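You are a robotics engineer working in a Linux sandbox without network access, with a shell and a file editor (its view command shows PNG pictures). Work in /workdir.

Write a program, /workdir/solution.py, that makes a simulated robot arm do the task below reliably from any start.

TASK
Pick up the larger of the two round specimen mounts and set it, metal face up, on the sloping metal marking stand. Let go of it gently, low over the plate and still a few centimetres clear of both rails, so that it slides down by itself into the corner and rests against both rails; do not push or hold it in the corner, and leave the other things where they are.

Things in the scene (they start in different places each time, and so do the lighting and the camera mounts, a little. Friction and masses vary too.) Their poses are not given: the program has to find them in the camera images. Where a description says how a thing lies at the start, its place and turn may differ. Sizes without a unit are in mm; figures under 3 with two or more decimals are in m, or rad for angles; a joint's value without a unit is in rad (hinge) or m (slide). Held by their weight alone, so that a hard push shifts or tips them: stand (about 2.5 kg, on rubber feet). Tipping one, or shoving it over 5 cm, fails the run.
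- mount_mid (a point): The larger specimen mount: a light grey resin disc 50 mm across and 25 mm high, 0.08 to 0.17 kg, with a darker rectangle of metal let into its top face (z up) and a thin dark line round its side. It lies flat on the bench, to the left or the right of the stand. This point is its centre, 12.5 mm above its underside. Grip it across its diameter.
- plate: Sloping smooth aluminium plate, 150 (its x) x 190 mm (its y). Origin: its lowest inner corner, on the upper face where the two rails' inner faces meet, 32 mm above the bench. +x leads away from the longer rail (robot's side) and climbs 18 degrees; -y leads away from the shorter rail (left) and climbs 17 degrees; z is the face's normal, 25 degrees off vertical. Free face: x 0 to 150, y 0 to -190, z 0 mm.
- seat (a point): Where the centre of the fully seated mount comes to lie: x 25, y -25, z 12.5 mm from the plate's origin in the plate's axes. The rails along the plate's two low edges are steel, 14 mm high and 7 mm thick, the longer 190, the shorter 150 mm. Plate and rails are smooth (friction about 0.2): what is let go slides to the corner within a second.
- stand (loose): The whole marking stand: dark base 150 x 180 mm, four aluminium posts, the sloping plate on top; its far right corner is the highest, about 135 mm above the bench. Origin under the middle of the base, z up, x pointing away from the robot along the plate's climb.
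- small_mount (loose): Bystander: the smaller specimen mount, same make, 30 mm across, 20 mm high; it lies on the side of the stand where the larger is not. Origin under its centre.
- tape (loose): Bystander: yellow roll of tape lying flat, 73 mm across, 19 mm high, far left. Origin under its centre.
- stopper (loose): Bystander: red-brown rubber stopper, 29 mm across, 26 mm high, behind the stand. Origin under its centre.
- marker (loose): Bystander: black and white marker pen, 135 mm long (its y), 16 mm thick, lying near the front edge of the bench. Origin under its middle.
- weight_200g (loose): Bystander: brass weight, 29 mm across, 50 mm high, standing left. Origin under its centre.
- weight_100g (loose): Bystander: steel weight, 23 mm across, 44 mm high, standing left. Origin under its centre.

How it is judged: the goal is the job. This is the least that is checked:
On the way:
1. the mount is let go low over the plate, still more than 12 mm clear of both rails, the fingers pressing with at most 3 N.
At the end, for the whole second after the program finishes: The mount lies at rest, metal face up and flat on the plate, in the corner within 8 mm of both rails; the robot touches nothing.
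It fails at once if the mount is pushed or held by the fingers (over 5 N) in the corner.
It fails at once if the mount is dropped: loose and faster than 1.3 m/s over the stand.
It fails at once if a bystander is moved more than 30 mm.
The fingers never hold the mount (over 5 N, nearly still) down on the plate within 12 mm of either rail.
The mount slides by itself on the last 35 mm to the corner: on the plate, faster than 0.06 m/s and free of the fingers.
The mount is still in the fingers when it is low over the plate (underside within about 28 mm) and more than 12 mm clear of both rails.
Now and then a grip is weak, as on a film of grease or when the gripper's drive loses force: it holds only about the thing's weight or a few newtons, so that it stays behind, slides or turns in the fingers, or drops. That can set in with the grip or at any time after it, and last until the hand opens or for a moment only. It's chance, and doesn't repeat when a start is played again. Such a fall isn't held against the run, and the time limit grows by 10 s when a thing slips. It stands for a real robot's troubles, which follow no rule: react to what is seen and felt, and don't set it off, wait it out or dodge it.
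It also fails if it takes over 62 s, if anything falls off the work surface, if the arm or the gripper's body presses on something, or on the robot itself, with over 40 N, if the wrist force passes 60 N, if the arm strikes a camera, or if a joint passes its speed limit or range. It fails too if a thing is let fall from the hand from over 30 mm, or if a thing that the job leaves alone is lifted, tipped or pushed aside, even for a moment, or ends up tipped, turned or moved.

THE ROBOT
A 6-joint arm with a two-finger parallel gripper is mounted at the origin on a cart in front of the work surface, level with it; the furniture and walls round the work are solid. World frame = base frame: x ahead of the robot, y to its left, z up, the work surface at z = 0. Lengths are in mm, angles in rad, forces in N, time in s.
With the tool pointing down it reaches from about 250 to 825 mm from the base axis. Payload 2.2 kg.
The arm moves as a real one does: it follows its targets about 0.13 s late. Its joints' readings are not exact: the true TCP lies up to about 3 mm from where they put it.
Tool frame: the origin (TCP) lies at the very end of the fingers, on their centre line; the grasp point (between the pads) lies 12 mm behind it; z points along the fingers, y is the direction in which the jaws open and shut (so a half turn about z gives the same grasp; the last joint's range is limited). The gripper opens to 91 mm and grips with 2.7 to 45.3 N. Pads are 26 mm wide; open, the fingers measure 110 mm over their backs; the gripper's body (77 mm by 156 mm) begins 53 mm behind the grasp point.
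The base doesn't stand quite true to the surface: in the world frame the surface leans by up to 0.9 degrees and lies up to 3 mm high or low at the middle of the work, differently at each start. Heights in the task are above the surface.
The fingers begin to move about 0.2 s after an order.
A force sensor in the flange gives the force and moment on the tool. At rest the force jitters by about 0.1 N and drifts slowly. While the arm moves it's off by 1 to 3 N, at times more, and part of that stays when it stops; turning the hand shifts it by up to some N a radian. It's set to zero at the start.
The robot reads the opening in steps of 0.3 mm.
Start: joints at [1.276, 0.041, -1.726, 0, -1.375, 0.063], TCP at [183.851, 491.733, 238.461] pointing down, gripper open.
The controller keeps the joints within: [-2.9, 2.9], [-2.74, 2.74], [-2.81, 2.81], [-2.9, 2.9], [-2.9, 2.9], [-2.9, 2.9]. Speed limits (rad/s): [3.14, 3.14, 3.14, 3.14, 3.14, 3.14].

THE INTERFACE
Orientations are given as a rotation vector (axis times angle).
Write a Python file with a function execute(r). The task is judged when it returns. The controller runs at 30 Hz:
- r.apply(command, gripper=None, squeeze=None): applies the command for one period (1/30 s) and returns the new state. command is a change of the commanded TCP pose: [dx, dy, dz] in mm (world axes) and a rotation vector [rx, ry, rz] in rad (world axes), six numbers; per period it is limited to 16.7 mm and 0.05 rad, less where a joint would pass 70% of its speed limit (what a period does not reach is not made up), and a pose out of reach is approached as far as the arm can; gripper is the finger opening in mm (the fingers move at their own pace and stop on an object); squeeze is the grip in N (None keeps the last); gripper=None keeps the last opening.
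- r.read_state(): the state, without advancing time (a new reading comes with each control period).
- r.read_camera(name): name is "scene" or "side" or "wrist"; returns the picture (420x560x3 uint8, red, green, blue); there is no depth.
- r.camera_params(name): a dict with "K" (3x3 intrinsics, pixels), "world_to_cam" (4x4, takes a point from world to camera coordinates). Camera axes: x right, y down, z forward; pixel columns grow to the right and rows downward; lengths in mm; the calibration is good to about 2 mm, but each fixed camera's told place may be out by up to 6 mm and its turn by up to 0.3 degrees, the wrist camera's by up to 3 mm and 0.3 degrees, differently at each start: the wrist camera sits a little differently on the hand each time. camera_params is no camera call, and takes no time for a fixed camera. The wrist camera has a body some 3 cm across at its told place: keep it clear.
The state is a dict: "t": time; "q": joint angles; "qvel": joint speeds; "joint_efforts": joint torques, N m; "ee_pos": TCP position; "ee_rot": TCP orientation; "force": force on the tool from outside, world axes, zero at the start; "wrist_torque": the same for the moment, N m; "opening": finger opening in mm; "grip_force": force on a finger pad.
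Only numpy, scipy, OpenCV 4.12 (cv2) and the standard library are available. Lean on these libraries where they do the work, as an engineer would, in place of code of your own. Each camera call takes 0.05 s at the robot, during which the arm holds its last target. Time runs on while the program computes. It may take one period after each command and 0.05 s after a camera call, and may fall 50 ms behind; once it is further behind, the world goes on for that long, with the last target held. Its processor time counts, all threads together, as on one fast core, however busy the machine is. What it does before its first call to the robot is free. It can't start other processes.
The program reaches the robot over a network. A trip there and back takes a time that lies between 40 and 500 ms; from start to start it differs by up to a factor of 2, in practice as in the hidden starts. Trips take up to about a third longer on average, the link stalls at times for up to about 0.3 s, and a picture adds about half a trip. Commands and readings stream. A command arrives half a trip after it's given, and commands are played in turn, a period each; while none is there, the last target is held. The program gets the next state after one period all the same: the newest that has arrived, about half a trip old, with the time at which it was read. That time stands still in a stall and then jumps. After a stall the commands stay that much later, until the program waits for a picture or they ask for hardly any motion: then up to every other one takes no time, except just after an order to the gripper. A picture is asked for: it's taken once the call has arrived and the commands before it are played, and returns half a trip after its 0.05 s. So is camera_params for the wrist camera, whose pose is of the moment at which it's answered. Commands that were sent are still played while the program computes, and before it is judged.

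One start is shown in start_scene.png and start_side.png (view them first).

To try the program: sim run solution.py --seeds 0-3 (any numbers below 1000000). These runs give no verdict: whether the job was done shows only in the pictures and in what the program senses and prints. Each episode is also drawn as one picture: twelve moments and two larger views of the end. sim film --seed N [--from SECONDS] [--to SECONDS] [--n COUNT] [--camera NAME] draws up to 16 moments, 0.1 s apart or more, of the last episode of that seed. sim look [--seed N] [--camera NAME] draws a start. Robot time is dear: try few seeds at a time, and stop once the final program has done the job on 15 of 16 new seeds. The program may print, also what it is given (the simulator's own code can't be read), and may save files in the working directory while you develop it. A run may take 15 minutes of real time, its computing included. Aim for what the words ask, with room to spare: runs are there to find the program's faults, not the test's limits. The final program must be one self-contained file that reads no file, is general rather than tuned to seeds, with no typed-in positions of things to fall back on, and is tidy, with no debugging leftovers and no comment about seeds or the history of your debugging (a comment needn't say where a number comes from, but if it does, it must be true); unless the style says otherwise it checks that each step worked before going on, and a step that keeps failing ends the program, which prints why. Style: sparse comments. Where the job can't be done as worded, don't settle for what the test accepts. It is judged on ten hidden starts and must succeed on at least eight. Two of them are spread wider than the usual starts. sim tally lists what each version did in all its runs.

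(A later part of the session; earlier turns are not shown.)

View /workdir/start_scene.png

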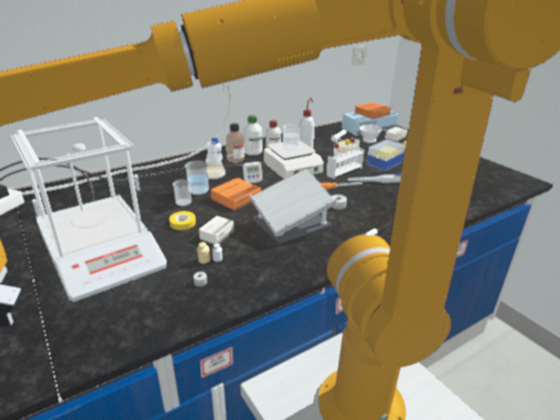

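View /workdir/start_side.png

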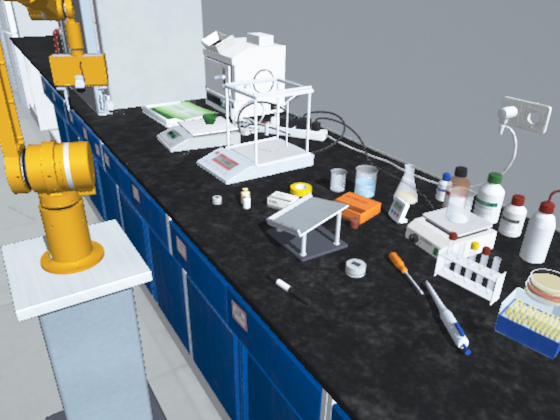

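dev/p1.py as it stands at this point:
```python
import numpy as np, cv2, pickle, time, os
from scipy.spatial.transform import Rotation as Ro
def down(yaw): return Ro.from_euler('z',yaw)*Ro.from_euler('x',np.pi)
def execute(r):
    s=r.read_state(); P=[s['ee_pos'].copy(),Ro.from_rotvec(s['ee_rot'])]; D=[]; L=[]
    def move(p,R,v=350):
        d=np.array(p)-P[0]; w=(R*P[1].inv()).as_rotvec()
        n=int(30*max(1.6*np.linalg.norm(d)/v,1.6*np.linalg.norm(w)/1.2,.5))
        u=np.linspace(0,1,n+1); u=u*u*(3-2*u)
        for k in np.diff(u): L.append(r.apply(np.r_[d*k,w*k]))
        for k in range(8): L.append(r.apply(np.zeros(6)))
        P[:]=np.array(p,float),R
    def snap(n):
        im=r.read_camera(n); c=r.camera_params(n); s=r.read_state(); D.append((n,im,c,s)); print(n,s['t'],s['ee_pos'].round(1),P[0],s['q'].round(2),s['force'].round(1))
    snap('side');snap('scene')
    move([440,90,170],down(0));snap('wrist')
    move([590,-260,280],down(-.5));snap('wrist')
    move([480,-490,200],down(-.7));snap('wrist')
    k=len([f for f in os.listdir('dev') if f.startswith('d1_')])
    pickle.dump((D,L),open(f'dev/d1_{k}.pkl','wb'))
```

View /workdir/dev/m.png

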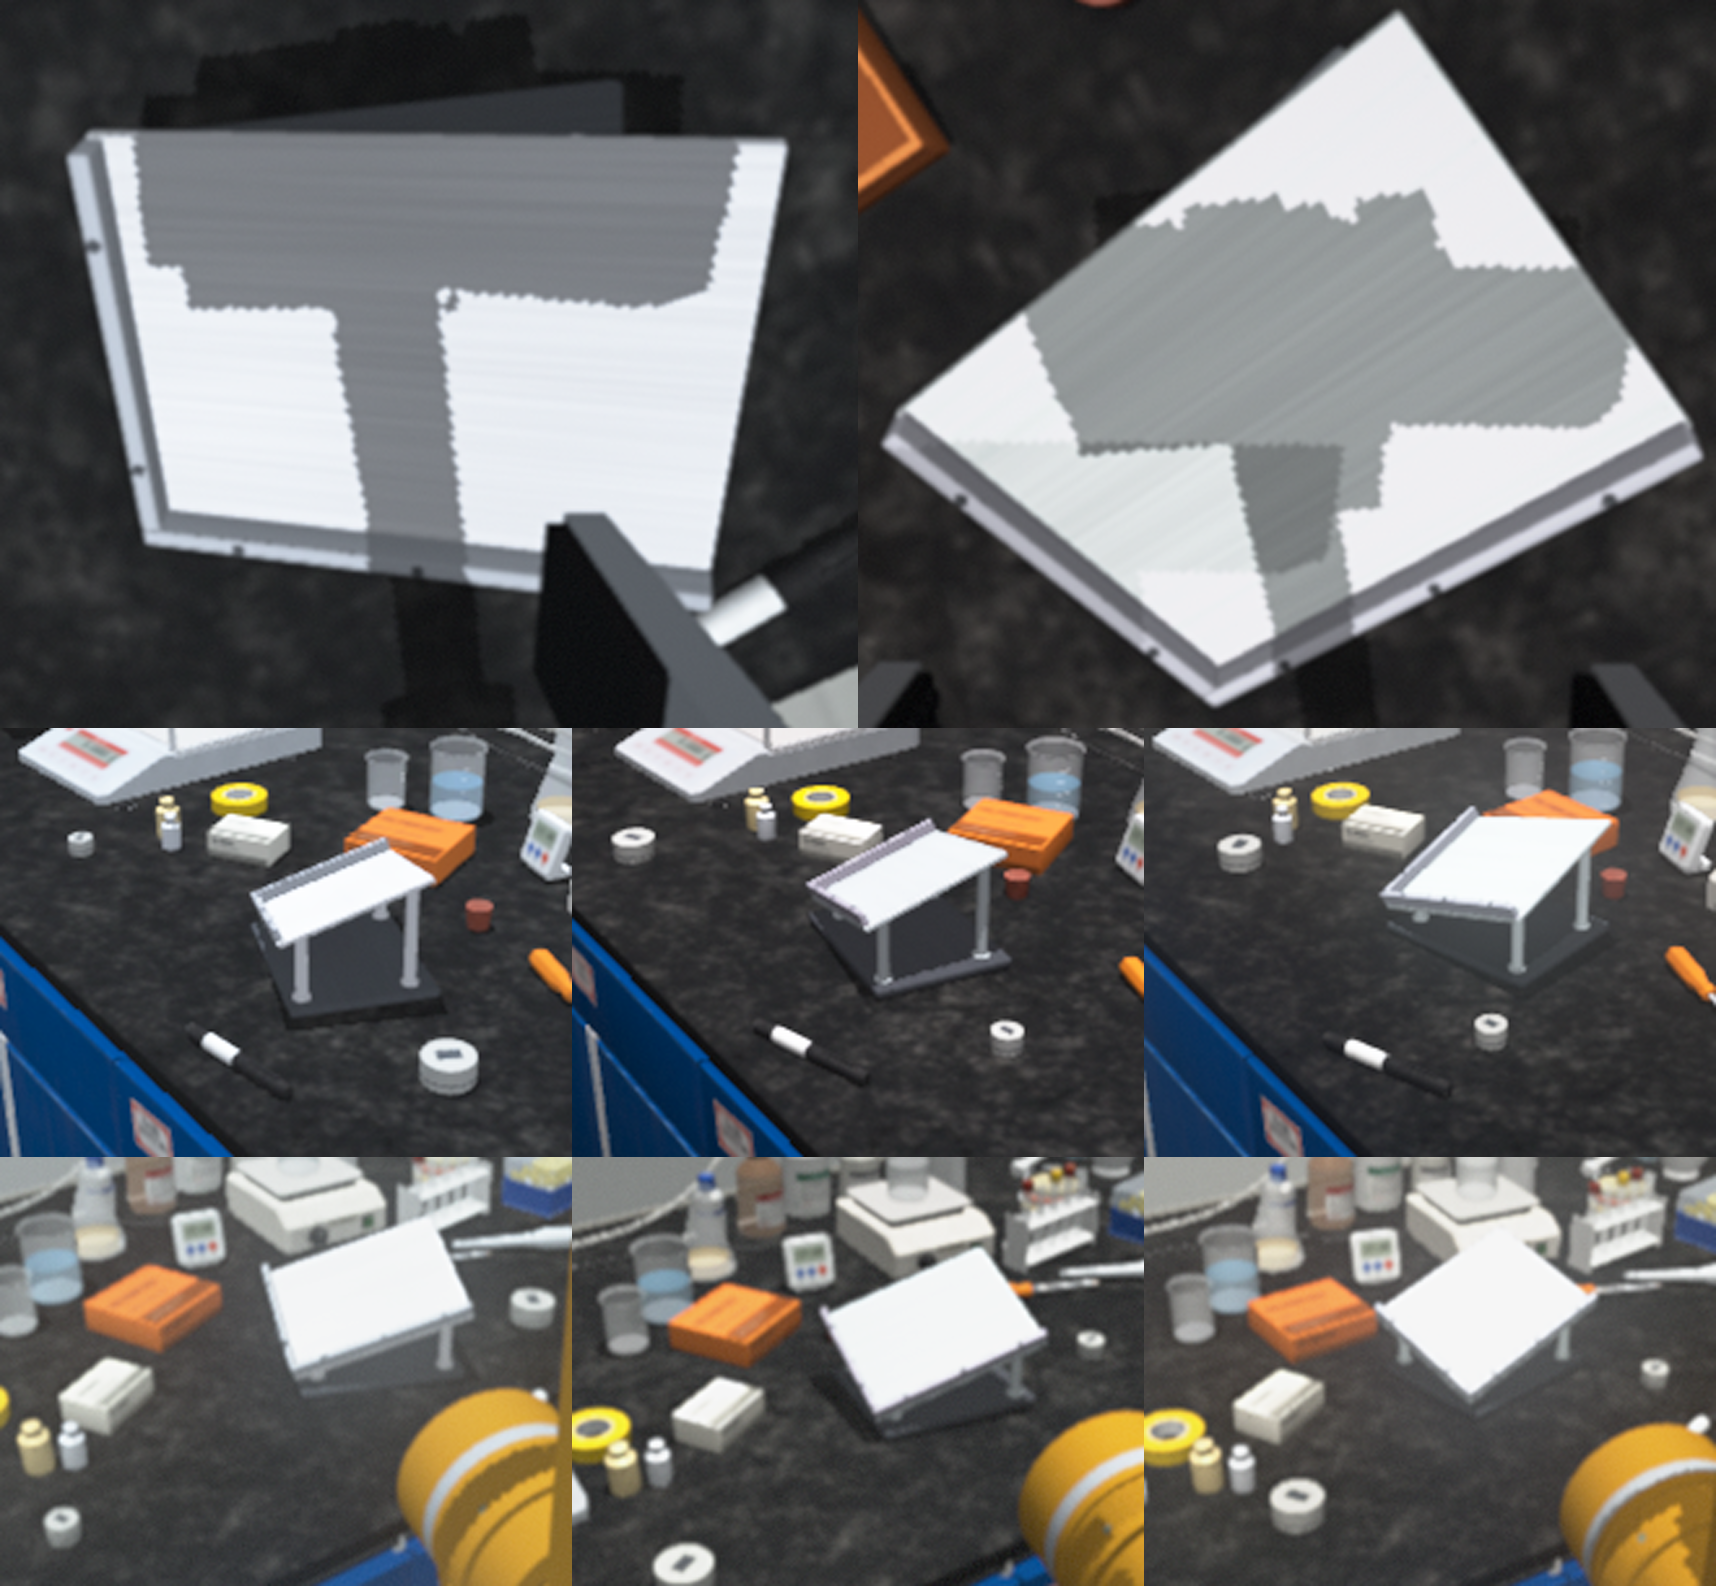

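```bash
cd /workdir; cat > dev/vis.py <<'E'
import cv2
import numpy as np
from scipy.ndimage import map_coordinates, maximum_filter
from scipy.optimize import least_squares
from scipy.spatial.transform import Rotation as Rot

cv2.setNumThreads(1)

RADIUS, HEIGHT = 25.0, 25.0
PLATE_X, PLATE_Y, PLATE_Z = 150.0, 190.0, 32.0
RAIL_W, RAIL_H = 7.0, 14.0
SLOPE = Rot.from_euler("xy", [-18, -18], degrees=True)
PLATE_MID = np.array([PLATE_X / 2, -PLATE_Y / 2, 0.0])
SEAT = np.array([RADIUS, -RADIUS, 0.0])
REACH = (250.0, 825.0)
UP = np.array([0.0, 0.0, 1.0])


class Pose:
    def __init__(self, p, rot):
        self.p, self.rot = np.array(p, float), rot

    def __call__(self, points):
        return np.asarray(points, float) @ self.rot.as_matrix().T + self.p

    def __mul__(self, other):
        return Pose(self(other.p), self.rot * other.rot)

    def inv(self):
        return Pose(-self.rot.inv().apply(self.p), self.rot.inv())

    def axis(self, i):
        return self.rot.as_matrix()[:, i]


def camera_pose(params):
    m = np.array(params["world_to_cam"])
    return Pose(m[:3, 3], Rot.from_matrix(m[:3, :3])).inv()


class View:
    """A picture and the pose of the camera that took it."""

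    def __init__(self, image, K, pose):
        self.image, self.pose = image, pose
        self.grey = image.min(axis=2).astype(np.float32)  # coloured things come out dark
        self.log = np.log(self.grey + 15)
        inv = pose.inv()
        self.M, self.t = np.array(K) @ inv.rot.as_matrix(), np.array(K) @ inv.p

    def project(self, points):
        h = points @ self.M.T + self.t
        return h[..., :2] / np.maximum(h[..., 2:], 1e-3)

    def contrast(self, inside, outside):
        """How much brighter each outline is inside than outside, 0 to 1."""
        values = []
        for points in (inside, outside):
            uv = self.project(points).astype(np.float32).reshape(-1, points.shape[-2], 2)
            values.append(np.vstack([
                cv2.remap(self.log, uv[i:i + 30000], None, cv2.INTER_LINEAR, borderValue=np.nan)
                for i in range(0, len(uv), 30000)]))
        step = np.nan_to_num(values[0] - values[1]) / 0.6
        return np.clip(step, -0.5, 1).mean(axis=1).reshape(inside.shape[:-2])

    def edges(self, points, outward, width, either=False):
        """The strongest edge across the outline at each point: pixel, normal, strength."""
        uv = self.project(points)
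        along = self.project(points + outward[1]) - uv
        normal = np.c_[along[:, 1], -along[:, 0]] / np.linalg.norm(along, axis=1, keepdims=True)
        normal *= np.sign(np.sum(normal * (self.project(points + outward[0]) - uv), axis=1))[:, None]
        s = np.arange(-width, width + 0.01, 0.25)
        line = uv[:, None] + s[None, :, None] * normal[:, None]
        image = self.log if width > 4 and not either else self.grey
        a, b = (map_coordinates(image, (line + k * normal[:, None])[..., ::-1].T, order=1, cval=np.nan).T
                for k in (-0.75, 0.75))
        fall = np.nan_to_num(np.abs(a - b) if either else a - b)
        best = fall.argmax(axis=1)
        found = (fall.max(axis=1) > (0.15 if image is self.log else 8)) & (best > 0) & (best < len(s) - 1)
        return uv + s[best, None] * normal, normal, found


def fit_outline(view, outline, pose_of, x, sigma, widths, either=False):
    """Fit pose_of(x) to the edges in the view; also gives the share of the outline that agrees."""
    points, out, along = outline
    x0 = x = np.array(x, float)
    for width in widths:
        pose = pose_of(x)
        uv, normal, found = view.edges(pose(points), (pose.rot.apply(out), pose.rot.apply(along)), width, either)
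        scale = max(0.5, width / 6)

        def misfit(x):
            return np.sum((view.project(pose_of(x)(points)) - uv) * normal, axis=1)[found]

        x = least_squares(lambda x: np.r_[misfit(x), 0.5 * (x - x0) / sigma], x, x_scale=sigma,
                          loss="cauchy", f_scale=scale, max_nfev=12).x
    return pose_of(x), np.sum(np.abs(misfit(x)) < 1.0) / len(points)


def plate_outline(n):
    """Points on the free edges and the rails' outer top edges, with outward and lengthwise directions."""
    sides = [((PLATE_X, -8, 0), (PLATE_X, 4 - PLATE_Y, 0), (1, 0, 0)),
             ((8, -PLATE_Y, 0), (PLATE_X - 4, -PLATE_Y, 0), (0, -1, 0)),
             ((-RAIL_W, 0, RAIL_H), (-RAIL_W, 6 - PLATE_Y, RAIL_H), (-1, 0, 0)),
             ((0, RAIL_W, RAIL_H), (PLATE_X - 6, RAIL_W, RAIL_H), (0, 1, 0))]
    points = np.vstack([np.linspace(a, b, n) for a, b, _ in sides])
    out = np.repeat([s[2] for s in sides], n, axis=0).astype(float)
    return points, out, np.cross(UP, out)


def rim_outline(n, z=HEIGHT):
    a = np.linspace(0, 2 * np.pi, n, endpoint=False)
    out = np.c_[np.cos(a), np.sin(a), np.zeros(n)]
    return out * RADIUS + z * UP, out, np.cross(UP, out)


def grid(centre, half, step):
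    d = np.arange(-half, half + 0.1, step)
    return np.stack(np.meshgrid(centre[0] + d, centre[1] + d, [centre[2]], indexing="ij"), -1)[:, :, 0]


def bench_grid(z, step):
    g = grid((0, 0, z), REACH[1], step).reshape(-1, 3)
    return g[(g[:, 0] > REACH[0]) & (np.hypot(g[:, 0], g[:, 1]) < REACH[1])]


def search_plate(views, middles, yaws, margin):
    points, out, _ = plate_outline(6)
    best = (-np.inf, None)
    for yaw in yaws:
        rot = Rot.from_euler("z", yaw) * SLOPE
        inside, outside = (middles[:, None] + rot.apply(points + k * out - PLATE_MID) for k in (-margin, margin))
        score = np.mean([v.contrast(inside, outside) for v in views], axis=0)
        if score.max() > best[0]:
            best = score.max(), Pose(middles[score.argmax()] - rot.apply(PLATE_MID), rot)
    return best[1], best[0]


def yaw_of(v):
    return np.arctan2(v[1], v[0])


def rough_plate(views):
    middles = bench_grid(PLATE_Z + SLOPE.apply(PLATE_MID)[2], 16)
    return search_plate(views, middles, np.radians(np.arange(-60, 61, 10)), 16)


def measure_plate(view, guess):
    middles = grid(guess(PLATE_MID), 42, 6).reshape(-1, 3)
    start, _ = search_plate([view], middles, yaw_of(guess.axis(0)) + np.radians(np.arange(-24, 25, 3)), 7)

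    def pose_of(x):
        rot = Rot.from_rotvec(x[3:]) * start.rot
        return Pose(start(PLATE_MID) + x[:3] - rot.apply(PLATE_MID), rot)

    return fit_outline(view, plate_outline(30), pose_of, np.zeros(6), np.array([20, 20, 8, .004, .004, .2]), (12, 6, 2.5, 2.5))


def mount_scores(view, feet, margin):
    """Contrast round the silhouette of a mount standing on each of the points."""
    rim, out, _ = rim_outline(16, 0)
    side_seen = (view.pose.p - feet) @ out.T > RADIUS
    spokes = rim + np.where(side_seen, -0.5, 0.5)[..., None] * HEIGHT * UP
    centres = feet[:, None] + HEIGHT / 2 * UP
    return view.contrast(centres + (1 - margin) * spokes, centres + (1 + margin) * spokes)


def rough_mounts(views):
    """Likely places of the large mount on the bench, best first."""
    feet, found = bench_grid(0, 5), []
    for view in views:
        score = mount_scores(view, feet, 0.22)
        for _ in range(3):
            i = score.argmax()
            found.append((score[i], feet[i]))
            score[np.linalg.norm(feet - feet[i], axis=1) < 45] = -1
    return sorted(found, key=lambda f: -f[0])


def measure_mount(view, guess):
    feet = grid(guess, 60, 2.5).reshape(-1, 3)
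    foot = feet[mount_scores(view, feet, 0.14).argmax()]
    return fit_outline(view, rim_outline(72), lambda x: Pose(x, Rot.identity()), foot, np.array([20, 20, 6]), (7, 4, 2.5))
E
cat > dev/t1.py <<'E'
from vis import *
import pickle,time
np.set_printoptions(precision=2,suppress=True)
rows=[]
def draw(v,pts):
    im=v.image[...,::-1].copy()
    for u in v.project(pts): cv2.circle(im,tuple(np.round(u).astype(int)),0,(0,0,255),1)
    return im
for k in range(3):
    D=pickle.load(open(f'd1_{k}.pkl','rb'))[0]
    V=[View(d[1],d[2]['K'],camera_pose(d[2])) for d in D]
    for d in D[2:]:
        he=Pose(d[3]['ee_pos'],Rot.from_rotvec(d[3]['ee_rot'])).inv()*camera_pose(d[2]);print('he',he.p,he.rot.as_rotvec(degrees=True))
    t=time.process_time()
    for vs in (V[:1],V[1:2],V[:2]):
        t=time.process_time();p,s=rough_plate(vs);print('plate',p.p,np.degrees(yaw_of(p.axis(0))),s,time.process_time()-t)
    t=time.process_time();q,s=measure_plate(V[3],p);print('fine',q.p,np.degrees(yaw_of(q.axis(0))),np.degrees(np.arccos(q.axis(2)[2])),s,time.process_time()-t)
    t=time.process_time();c=rough_mounts(V[:2]);print(c,time.process_time()-t)
    v=V[2] if c[0][1][1]>-200 else V[4]
    t=time.process_time();m,s=measure_mount(v,c[0][1]);print('mount',m.p,s,time.process_time()-t)
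    rows.append(np.hstack([draw(V[3],q(plate_outline(30)[0])),draw(v,m(rim_outline(40)[0]))]))
cv2.imwrite('m.png',np.vstack(rows))
E
cd dev; OMP_NUM_THREADS=1 python3 t1.py
```

View /workdir/dev/m.png

```text
he [  78.9     2.18 -151.48] [-13.13 -13.06  89.28]
he [  78.9     2.18 -151.48] [-13.13 -13.06  89.28]
he [  78.9     2.18 -151.48] [-13.13 -13.06  89.28]
plate [ 523.4  -190.81   32.  ] -20.0 0.7701092 0.05021988999999999
plate [ 507.4  -190.81   32.  ] -20.0 0.89587384 0.04795221999999999
plate [ 507.4  -190.81   32.  ] -20.0 0.79606634 0.08701867000000002
fine [ 520.05 -196.22   39.13] -22.600952086357974 24.21704784403068 0.9333333333333333 0.022667479999999962
[(np.float32(0.9988719), array([ 495., -515.,    0.])), (np.float32(0.93693155), array([ 485., -510.,    0.])), (np.float32(0.6872507), array([650., -50.,   0.])), (np.float32(0.68110466), array([640., -30.,   0.])), (np.float32(0.63978904), array([610.,  20.,   0.])), (np.float32(0.61502016), array([570., 285.,   0.]))] 0.11323225999999997
mount [ 497.46 -515.03    5.52] 0.9722222222222222 0.011051840000000035
he [  78.9     2.18 -151.48] [-13.13 -13.06  89.28]
he [  78.9     2.18 -151.48] [-13.13 -13.06  89.28]
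he [  78.9     2.18 -151.47] [-13.13 -13.07  89.28]
plate [ 505.38 -149.21   32.  ] -9.999999999999998 0.78304225 0.03686531000000004
plate [ 505.38 -149.21   32.  ] -9.999999999999998 0.97133213 0.04193667000000001
plate [ 505.38 -149.21   32.  ] -9.999999999999998 0.8771872 0.06898565899999998
fine [ 511.35 -154.57   32.55] -10.236409898267107 24.964797417329418 0.8666666666666667 0.021318509999999957
[(np.float32(0.9828409), array([415., 135.,   0.])), (np.float32(0.95485044), array([425., 115.,   0.])), (np.float32(0.8303087), array([655., -30.,   0.])), (np.float32(0.7108482), array([575., 295.,   0.])), (np.float32(0.6738374), array([645.,  25.,   0.])), (np.float32(0.63153756), array([ 725., -130.,    0.]))] 0.08234374
mount [417.65 115.49   1.04] 1.0 0.010248409999999986
he [  78.9     2.18 -151.48] [-13.13 -13.06  89.28]
he [  78.9     2.18 -151.48] [-13.13 -13.06  89.28]
he [  78.9     2.19 -151.49] [-13.14 -13.06  89.28]
plate [ 522.   -202.83   32.  ] 10.0 0.94862574 0.0347509399999999
plate [ 525.6  -201.39   32.  ] 19.999999999999993 0.8638517 0.035650210000000015
plate [ 522.   -202.83   32.  ] 10.0 0.8615305 0.06687908000000009
fine [ 517.54 -198.21   35.58] 13.000719536929676 25.12289258920818 1.0 0.022309530000000022
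[(np.float32(1.0), array([470.,  35.,   0.])), (np.float32(0.9832713), array([455.,  25.,   0.])), (np.float32(0.718968), array([665., -45.,   0.])), (np.float32(0.6506975), array([570., 290.,   0.])), (np.float32(0.64894754), array([ 800., -170.,    0.])), (np.float32(0.64450115), array([610.,   0.,   0.]))] 0.07708040999999999
mount [460.61  35.77  -0.75] 1.0 0.009845279999999956
```

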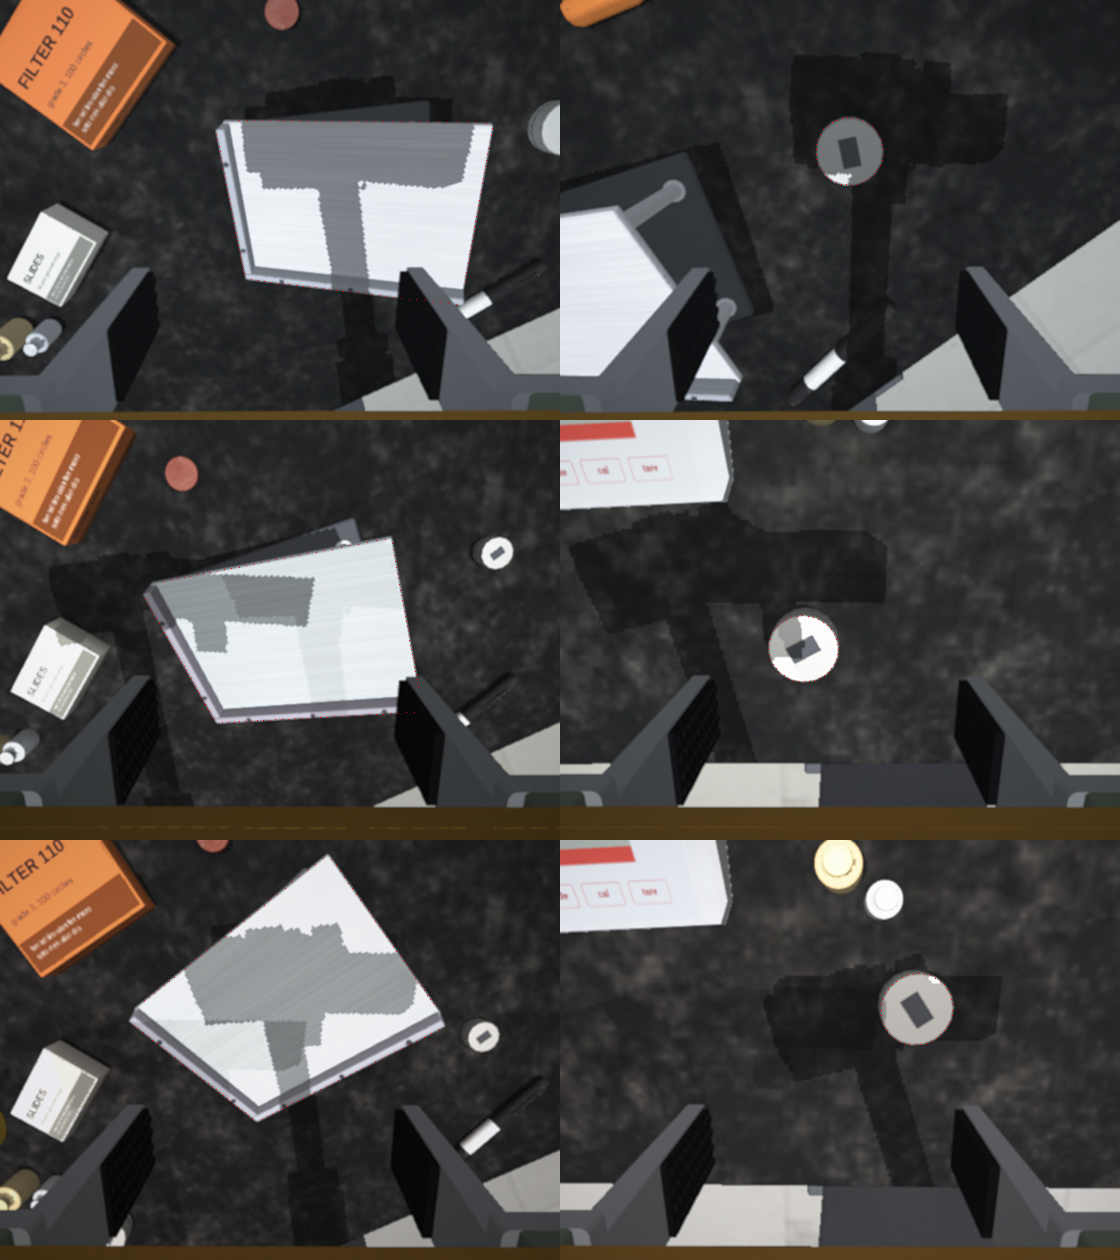

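```bash
cd /workdir; cat > dev/act.py <<'E'

SQUEEZE = 22.0
GRASP_OPENING = 78.0
TIP_HEIGHT = 6.0
CLEAR_OF_RAILS = 38.0
HOVER, GAP = 22.0, 2.5
TRAVEL_Z = 200.0
FLIP = Rot.from_euler("x", np.pi)


def down(yaw):
    return Rot.from_euler("z", yaw) * FLIP


def tool_pose(state):
    return Pose(state["ee_pos"], Rot.from_rotvec(state["ee_rot"]))


class Arm:
    def __init__(self, r):
        self.r = r
        params = r.camera_params("wrist")
        self.state = r.read_state()
        self.target = tool_pose(self.state)
        self.K, self.eye = params["K"], self.target.inv() * camera_pose(params)

    def step(self, command=np.zeros(6), **grip):
        self.state = self.r.apply(command, **grip)
        LOG.append(self.state)

    def wait(self, n):
        for _ in range(n):
            self.step()

    def move(self, pose, speed=350.0):
        d, w = pose.p - self.target.p, (pose.rot * self.target.rot.inv()).as_rotvec()
        n = int(30 * max(1.5 * np.linalg.norm(d) / speed, 1.5 * np.linalg.norm(w) / 1.1, .5))
        u = np.linspace(0, 1, n + 1)
        for k in np.diff(u * u * (3 - 2 * u)):
            self.step(np.r_[d * k, w * k])
        self.target = pose

    def look(self, name="wrist"):
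        if name != "wrist":
            p = self.r.camera_params(name)
            v = View(self.r.read_camera(name), p["K"], camera_pose(p))
            PICS.append((name, v.image, p["K"], v.pose.p, v.pose.rot, self.state))
            return v
        self.wait(8)
        image = self.r.read_camera("wrist")
        self.state = self.r.read_state()
        v = View(image, self.K, tool_pose(self.state) * self.eye)
        PICS.append((name, v.image, self.K, v.pose.p, v.pose.rot, self.state))
        print(' look', self.state['t'], self.state['ee_pos'] - self.target.p, self.state['q'], self.state['force'], self.state['opening'], self.state['grip_force'])
        return v

    def aim(self, camera_at, rot):
        return Pose(camera_at - rot.apply(self.eye.p), rot)


def facing_plate(plate):
    z = -plate.axis(2)
    x = UP - z * (UP @ z)
    x /= np.linalg.norm(x)
    return Rot.from_matrix(np.c_[x, np.cross(z, x), z])


def run(r):
    arm = Arm(r)
    views = [arm.look("side"), arm.look("scene")]
    plate, s = rough_plate(views)
    foot = rough_mounts(views)[0][1]
    print(plate.p, s, foot)
    arm.move(arm.aim(plate(PLATE_MID + 330 * UP), facing_plate(plate) * Rot.from_euler("y", .2)))
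    plate, s = measure_plate(arm.look(), plate)
    print('plate', plate.p, np.degrees(yaw_of(plate.axis(0))), s)
    rot = down(0 if foot[1] > plate.p[1] else -1.2)
    arm.move(arm.aim(foot + 310 * UP, rot))
    mount, s = measure_mount(arm.look(), foot)
    print('mount', mount.p, s)
    arm.move(Pose(mount.p + 55 * UP, rot))
    arm.look()
    arm.move(Pose(mount.p + TIP_HEIGHT * UP, rot), 90)
    arm.look()
    arm.step(gripper=0, squeeze=SQUEEZE)
    arm.wait(30)
    arm.look()
    arm.move(Pose(mount.p + 40 * UP, rot), 150)
    arm.look()
    arm.move(Pose(mount.p + 150 * UP, rot), 250)
    R = facing_plate(plate)
    spot = SEAT + CLEAR_OF_RAILS * np.array([1.05, -1, 0])
    arm.move(Pose(plate(spot + 90 * UP), R))
    arm.move(Pose(plate(spot + (HOVER + TIP_HEIGHT) * UP), R), 150)
    arm.look()
    arm.move(Pose(plate(spot + (GAP + TIP_HEIGHT) * UP), R), 40)
    arm.look()
    arm.step(gripper=GRASP_OPENING)
    arm.wait(30)
    arm.move(Pose(plate(spot + 60 * UP), R), 150)
    arm.move(arm.aim(plate(SEAT + 230 * UP), R * Rot.from_euler("y", .2)))
    arm.look()


def execute(r):
    import pickle, os
    global LOG, PICS
    LOG, PICS = [], []
    np.set_printoptions(precision=2, suppress=True)
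    try:
        run(r)
    finally:
        k = len([f for f in os.listdir('dev') if f.startswith('d2_')])
        pickle.dump((PICS, LOG), open(f'dev/d2_{k}.pkl', 'wb'))
E
cat dev/vis.py dev/act.py > dev/p2.py; sim run dev/p2.py --seeds 0; sim run dev/p2.py --seeds 6;  python3 -c "
import cv2,numpy as np,pickle
I=[d[1][...,::-1] for k in range(2) for d in pickle.load(open(f'dev/d2_{k}.pkl','rb'))[0][2:] ]
I=[I[i] for i in (0,2,5,6,7,8,9,11,14,15,16,17)]
cv2.imwrite('dev/m.png',np.vstack([np.hstack(I[i:i+3]) for i in range(0,12,3)]))"
```

View /workdir/dev/m.png

```text
seed 0: ran (23.26 s, 0.22 s of it while the program computed)
  peaks (forces smoothed over 0.04 s; joint_speed as a share of its limit): {'wrist_N': 2.18, 'joint_speed': 0.5}
  printed:
    [ 507.4  -190.81   32.  ] 0.795169 [ 495. -515.    0.]
     look 5.8417 [0.11 0.62 0.79] [-0.01 -0.17 -2.15 -0.71 -1.    1.5 ] [ 1.43 -8.3   2.54] 91.35 0.0
    plate [ 521.21 -194.74   37.14] -22.23491098569336 0.9833333333333333
     look 7.7333 [-0.19 -0.28  0.89] [-0.7   0.38 -1.49 -0.   -1.27  0.5 ] [ 2.18 -8.03 -0.48] 91.35 0.0
    mount [ 495.35 -511.84    0.14] 1.0
     look 9.1333 [0.35 1.17 0.88] [-0.75  0.64 -1.33 -0.   -1.16  0.45] [ 0.61 -9.01 -0.16] 91.35 0.0
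     look 10.775 [0.47 0.32 1.  ] [-0.75  0.7  -1.35 -0.   -1.09  0.45] [ 1.51 -8.27  0.09] 91.35 0.0
     look 12.6667 [-0.11  0.85  0.34] [-0.75  0.7  -1.35 -0.   -1.09  0.45] [ 1.03 -8.8  -0.14] 49.59 21.999939680099487
     look 14.0333 [-0.13  0.47  0.48] [-0.75  0.66 -1.34 -0.   -1.14  0.45] [ 1.3 -8.1 -1.6] 49.59 21.999422013759613
     look 17.2333 [0.1  0.35 0.74] [-0.22  0.18 -1.96 -0.51 -0.81  1.29] [ 1.01 -8.86  1.73] 49.59 21.999439895153046
     look 18.8333 [-0.95  0.61 -0.25] [-0.24  0.21 -1.96 -0.52 -0.77  1.3 ] [ 1.21 -8.48  1.73] 49.59 22.00011670589447
     look 21.775 [1.25 0.49 1.9 ] [ 0.06  0.06 -2.21 -0.85 -0.85  1.82] [ 1.8  -7.77  2.53] 78.039 0.0
seed 0 drawn, picture: /workdir/pics/film_5_0.png
1 run
seed 6: ran (22.61 s, 0.21 s of it while the program computed)
  peaks (forces smoothed over 0.04 s; joint_speed as a share of its limit): {'wrist_N': 2.28, 'joint_speed': 0.52}
  printed:
    [ 456.74 -142.65   32.  ] 0.900136 [465.  70.   0.]
     look 5.2583 [0.08 0.62 0.78] [ 0.02 -0.48 -2.38 -0.61 -0.88  1.14] [ 0.01 -4.84  1.6 ] 91.35 0.0
    plate [ 465.74 -142.08   39.87] -5.7133368422666 1.0
     look 7.4167 [ 0.49 -0.04  1.06] [ 0.27 -0.26 -2.16 -0.   -1.24  0.27] [ 1.8  -3.    0.59] 91.35 0.0
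    mount [457.56  54.91   7.33] 1.0
     look 8.6583 [-0.29  0.95  0.87] [ 0.19  0.05 -2.08 -0.   -1.01  0.19] [ 0.81 -2.23  0.49] 91.35 0.0
     look 10.3 [0.39 0.57 0.97] [ 0.19  0.14 -2.1   0.   -0.9   0.19] [ 1.16 -1.98  0.65] 91.35 0.0
     look 12.1 [-0.44  0.22  0.41] [ 0.19  0.14 -2.11 -0.   -0.9   0.19] [ 0.76 -2.3  -0.79] 49.59 21.999834179878235
     look 13.4583 [-0.21  0.26  0.49] [ 0.19  0.08 -2.09 -0.   -0.97  0.19] [ 1.54 -2.74 -2.08] 49.59 21.999862790107727
     look 16.8583 [-0.15  0.43  0.59] [-0.15 -0.01 -2.16 -0.46 -0.73  1.07] [ 0.15 -5.6   0.79] 49.59 21.999821662902832
     look 18.35 [-1.52  0.63 -0.82] [-0.17  0.03 -2.16 -0.48 -0.69  1.09] [-0.28 -5.1   0.8 ] 49.59 21.999871730804443
     look 21.1583 [2.17 0.94 2.5 ] [ 0.15 -0.24 -2.47 -0.85 -0.77  1.66] [ 0.52 -5.42  1.94] 78.039 0.0
seed 6 drawn, picture: /workdir/pics/film_6_6.png
1 run
```

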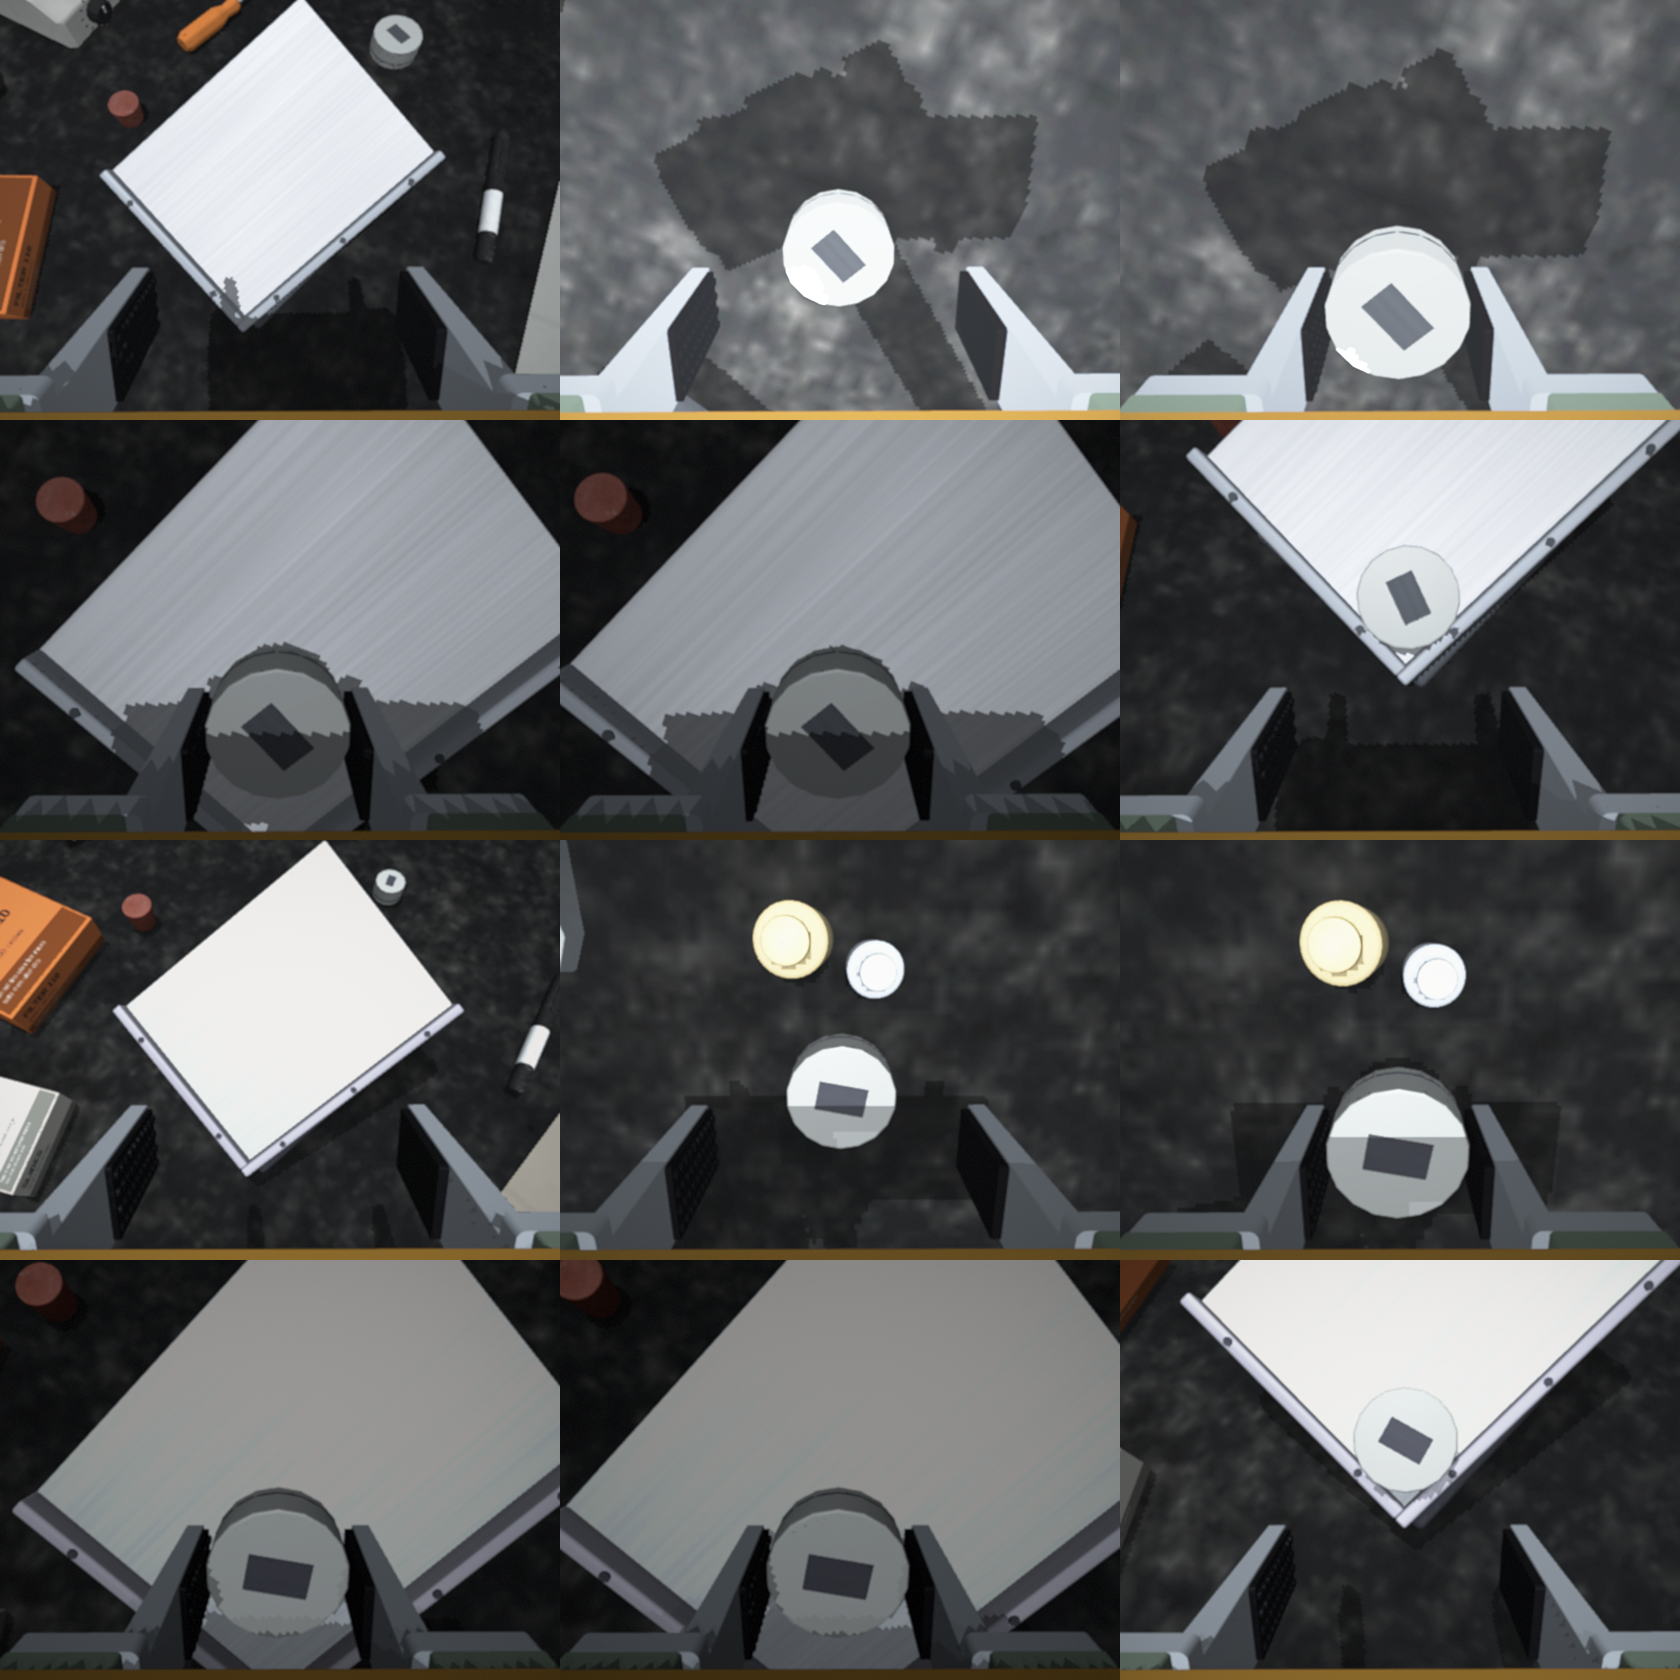

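```bash
cd /workdir/dev; cat > t2.py <<'E'
from vis import *
import pickle,time
np.set_printoptions(precision=2,suppress=True)
for k,g in ((0,[495.35,-511.84,0.14]),(1,[457.56,54.91,7.33])):
    P,L=pickle.load(open(f'd2_{k}.pkl','rb'))
    V=[View(d[1],d[2],Pose(d[3],d[4])) for d in P]
    T=[Pose(d[5]['ee_pos'],Rot.from_rotvec(d[5]['ee_rot'])) for d in P]
    for i in (3,4,5,6):
        m,s=fit_outline(V[i], rim_outline(72), lambda x: Pose(x, Rot.identity()), g, np.array([20, 20, 20]), (4, 2.5,2.5),True)
        print(i,m.p,s,V[i].pose.p-m.p, T[i].inv()(m.p))
    h=T[6].inv()*m
    for i in (6,7,8,9):
        w=T[i]*h
        m2,s=fit_outline(V[i], rim_outline(72), lambda x: w*Pose(x, Rot.identity()), [0,0,0], np.array([20, 20, 20]), (4, 2.5,2.5),True)
        print(' hand',i,T[i].inv()(m2.p),s)
    p0,_=rough_plate(V[:2]);pl,_=measure_plate(V[2],p0)
    for i in (2,8,9,10):
        q,s=fit_outline(V[i], plate_outline(30), lambda x: pl*Pose(x, Rot.identity()), [0,0,0], np.array([20, 20, 20]), (4, 2.5,2.5))
        print(' plate',i,pl.inv()(q.p),s)
    q,s=fit_outline(V[10], rim_outline(72), lambda x: pl*Pose(x, Rot.identity()), SEAT, np.array([20, 20, 20]), (6,4, 2.5,2.5),True)
    print(' seat',pl.inv()(q.p),s, 'gap',pl.inv()((T[9]*h).p))
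    u=V[3].project(np.array(g)+25*UP).astype(int); print(V[3].grey[u[1],u[0]-45:u[0]-30],V[3].grey[u[1],u[0]+30:u[0]+45])
    print([(round(s['t'],2),round(s['opening'],1),round(s['grip_force'],1)) for s in L if 10.3<s['t']<12.3 or 18.4<s['t']<20])
E
python3 t2.py
```

```bash
cd /workdir; sim film --seed 6 --from 18.3 --to 19.8 --n 16 --camera wrist
```

```text
3 [ 495.35 -511.84    0.12] 1.0 [ -0.78  -2.95 311.06] [ 75.32   0.37 159.57]
4 [ 496.41 -515.35    2.06] 0.6805555555555556 [ 26.01 -69.51 205.48] [ 4.6   1.   53.96]
5 [ 495.12 -512.32   -0.56] 0.8055555555555556 [ 27.03 -73.34 159.32] [0.47 0.95 7.7 ]
6 [ 494.72 -512.52   -0.44] 0.8055555555555556 [ 27.01 -72.76 158.44] [1.22 1.04 6.92]
 hand 6 [1.23 1.04 6.89] 0.7916666666666666
 hand 7 [1.32 1.03 6.81] 0.7638888888888888
 hand 8 [1.05 1.1  7.29] 0.8888888888888888
 hand 9 [1.02 1.11 7.38] 0.8888888888888888
 plate 2 [ 0.01 -0.01  0.  ] 0.9833333333333333
 plate 8 [-1.07 -0.27 -1.02] 0.5166666666666667
 plate 9 [-1.37 -0.27 -1.1 ] 0.38333333333333336
 plate 10 [ 0.   -0.77 -0.11] 0.25
 seat [ 22.62 -25.82  -4.66] 0.9166666666666666 gap [ 63.94 -64.45   1.74]
[ 26.  27.  30.  25.  25.  32.  58.  93. 110. 115. 115. 115. 114. 116.
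 115.] [115. 114. 114. 114. 114. 116. 114. 115. 112.  99.  68.  34.  19.  17.
  20.]
[(10.81, 91.3, 0.0), (10.84, 91.3, 0.0), (10.88, 91.3, 0.0), (10.92, 91.3, 0.0), (10.95, 91.3, 0.0), (10.98, 91.3, 0.0), (11.02, 91.3, 0.0), (11.05, 91.3, 0.0), (11.08, 91.3, 0.0), (11.12, 91.3, 0.0), (11.15, 91.3, 0.0), (11.18, 91.3, 0.0), (11.21, 91.3, 0.0), (11.24, 91.3, 0.0), (11.28, 91.3, 0.0), (11.32, 91.3, 0.0), (11.35, 91.3, 0.0), (11.38, 90.6, 0.0), (11.42, 88.2, 0.0), (11.45, 85.3, 0.0), (11.48, 82.0, 0.0), (11.52, 78.3, 0.0), (11.55, 74.9, 0.0), (11.58, 71.3, 0.0), (11.62, 67.3, 0.0), (11.65, 63.7, 0.0), (11.68, 60.0, 0.0), (11.7, 58.2, 0.0), (11.73, 54.5, 0.0), (11.77, 50.9, 0.0), (11.8, 49.6, 22.0), (11.82, 49.6, 22.0), (11.86, 49.6, 22.0), (11.89, 49.6, 22.0), (11.93, 49.6, 22.0), (11.96, 49.6, 22.0), (12.02, 49.6, 22.0), (12.05, 49.6, 22.0), (12.08, 49.6, 22.0), (18.87, 49.6, 22.0), (18.95, 49.6, 22.0), (18.98, 49.6, 22.0), (19.01, 49.6, 22.0), (19.03, 49.6, 22.0), (19.07, 49.6, 22.0), (19.1, 49.6, 22.0), (19.13, 49.6, 22.0), (19.18, 49.6, 22.0), (19.21, 49.6, 22.0), (19.24, 49.6, 22.0), (19.27, 49.6, 22.0), (19.28, 49.6, 22.0), (19.32, 49.6, 22.0), (19.35, 49.6, 22.0), (19.38, 49.6, 22.0), (19.45, 49.6, 22.0), (19.48, 49.6, 22.0), (19.52, 50.9, 0.0), (19.54, 52.7, 0.0), (19.57, 54.8, 0.0), (19.6, 58.2, 0.0), (19.63, 61.6, 0.0), (19.67, 65.2, 0.0), (19.73, 71.5, 0.0), (19.76, 74.6, 0.0), (19.79, 76.5, 0.0), (19.82, 77.0, 0.0), (19.85, 77.5, 0.0), (19.88, 77.8, 0.0), (19.92, 77.8, 0.0), (19.94, 78.0, 0.0), (19.96, 78.0, 0.0), (19.99, 78.0, 0.0)]
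3 [457.56  54.9    7.31] 1.0 [  7.45  15.06 303.99] [ 70.51  17.16 152.48]
4 [458.4   53.46   4.82] 1.0 [ 77.7    0.42 209.9 ] [ 1.09  2.38 58.38]
5 [457.45  54.22   5.  ] 1.0 [ 79.1   -1.05 160.94] [-0.52  1.26  9.3 ]
6 [457.4   54.03   4.98] 0.9722222222222222 [ 78.52  -1.04 160.29] [0.28 1.1  8.75]
 hand 6 [0.3  1.09 8.74] 1.0
 hand 7 [0.34 1.09 8.72] 1.0
 hand 8 [0.18 1.13 9.18] 0.7777777777777778
 hand 9 [0.18 1.12 9.3 ] 0.7777777777777778
 plate 2 [ 0.   -0.01  0.01] 1.0
 plate 8 [ 0.25  0.19 -1.55] 0.525
 plate 9 [-0.21  0.23 -1.14] 0.38333333333333336
 plate 10 [-1.24  1.23  0.71] 0.525
 seat [ 23.97 -23.74  -2.54] 0.8888888888888888 gap [ 62.56 -63.44  -0.39]
[ 67.  66.  64.  62.  62. 103. 214. 255. 255. 255. 255. 255. 255. 255.
 255.] [255. 255. 255. 255. 255. 255. 255. 255. 255. 255. 241. 128.  59.  50.
  53.]
[(10.33, 91.3, 0.0), (10.37, 91.3, 0.0), (10.4, 91.3, 0.0), (10.43, 91.3, 0.0), (10.45, 91.3, 0.0), (10.48, 91.3, 0.0), (10.48, 91.3, 0.0), (10.48, 91.3, 0.0), (10.48, 91.3, 0.0), (10.63, 91.3, 0.0), (10.67, 91.3, 0.0), (10.68, 91.3, 0.0), (10.7, 91.3, 0.0), (10.73, 91.3, 0.0), (10.77, 91.3, 0.0), (10.82, 90.6, 0.0), (10.86, 88.2, 0.0), (10.89, 85.3, 0.0), (10.93, 82.0, 0.0), (10.96, 78.3, 0.0), (10.99, 74.9, 0.0), (11.04, 69.2, 0.0), (11.07, 65.5, 0.0), (11.11, 61.9, 0.0), (11.12, 60.0, 0.0), (11.14, 58.2, 0.0), (11.18, 54.5, 0.0), (11.21, 50.9, 0.0), (11.24, 49.6, 22.0), (11.28, 49.6, 22.0), (11.31, 49.6, 22.0), (11.34, 49.6, 22.0), (11.39, 49.6, 22.0), (11.43, 49.6, 22.0), (11.46, 49.6, 22.0), (11.47, 49.6, 22.0), (11.5, 49.6, 22.0), (11.53, 49.6, 22.0), (11.57, 49.6, 22.0), (12.13, 49.6, 22.0), (12.13, 49.6, 22.0), (12.15, 49.6, 22.0), (12.18, 49.6, 22.0), (12.22, 49.6, 22.0), (12.22, 49.6, 22.0), (12.22, 49.6, 22.0), (18.42, 49.6, 22.0), (18.45, 49.6, 22.0), (18.48, 49.6, 22.0), (18.52, 49.6, 22.0), (18.54, 49.6, 22.0), (18.57, 49.6, 22.0), (18.61, 49.6, 22.0), (18.64, 49.6, 22.0), (18.69, 49.6, 22.0), (18.73, 49.6, 22.0), (18.76, 49.6, 22.0), (18.77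, 49.6, 22.0), (18.78, 49.6, 22.0), (18.82, 49.6, 22.0), (18.85, 49.6, 22.0), (18.93, 54.8, 0.0), (18.97, 57.9, 0.0), (18.99, 60.6, 0.0), (19.02, 64.2, 0.0), (19.06, 67.9, 0.0), (19.09, 71.5, 0.0), (19.11, 73.3, 0.0), (19.14, 75.7, 0.0), (19.18, 76.7, 0.0), (19.21, 77.5, 0.0), (19.25, 77.8, 0.0), (19.28, 77.8, 0.0), (19.32, 78.0, 0.0), (19.34, 78.0, 0.0), (19.38, 78.0, 0.0), (19.41, 78.0, 0.0), (19.44, 78.0, 0.0), (19.44, 78.0, 0.0), (19.48, 78.0, 0.0), (19.51, 78.0, 0.0), (19.54, 78.0, 0.0), (19.56, 78.0, 0.0), (19.59, 78.0, 0.0), (19.62, 78.0, 0.0), (19.66, 78.0, 0.0), (19.77, 78.0, 0.0), (19.78, 78.0, 0.0), (19.81, 78.0, 0.0), (19.84, 78.0, 0.0), (19.88, 78.0, 0.0), (19.93, 78.0, 0.0), (19.97, 78.0, 0.0)]
```

```text
picture: /workdir/pics/part_0_6.png
```

View /workdir/pics/part_0_6.png

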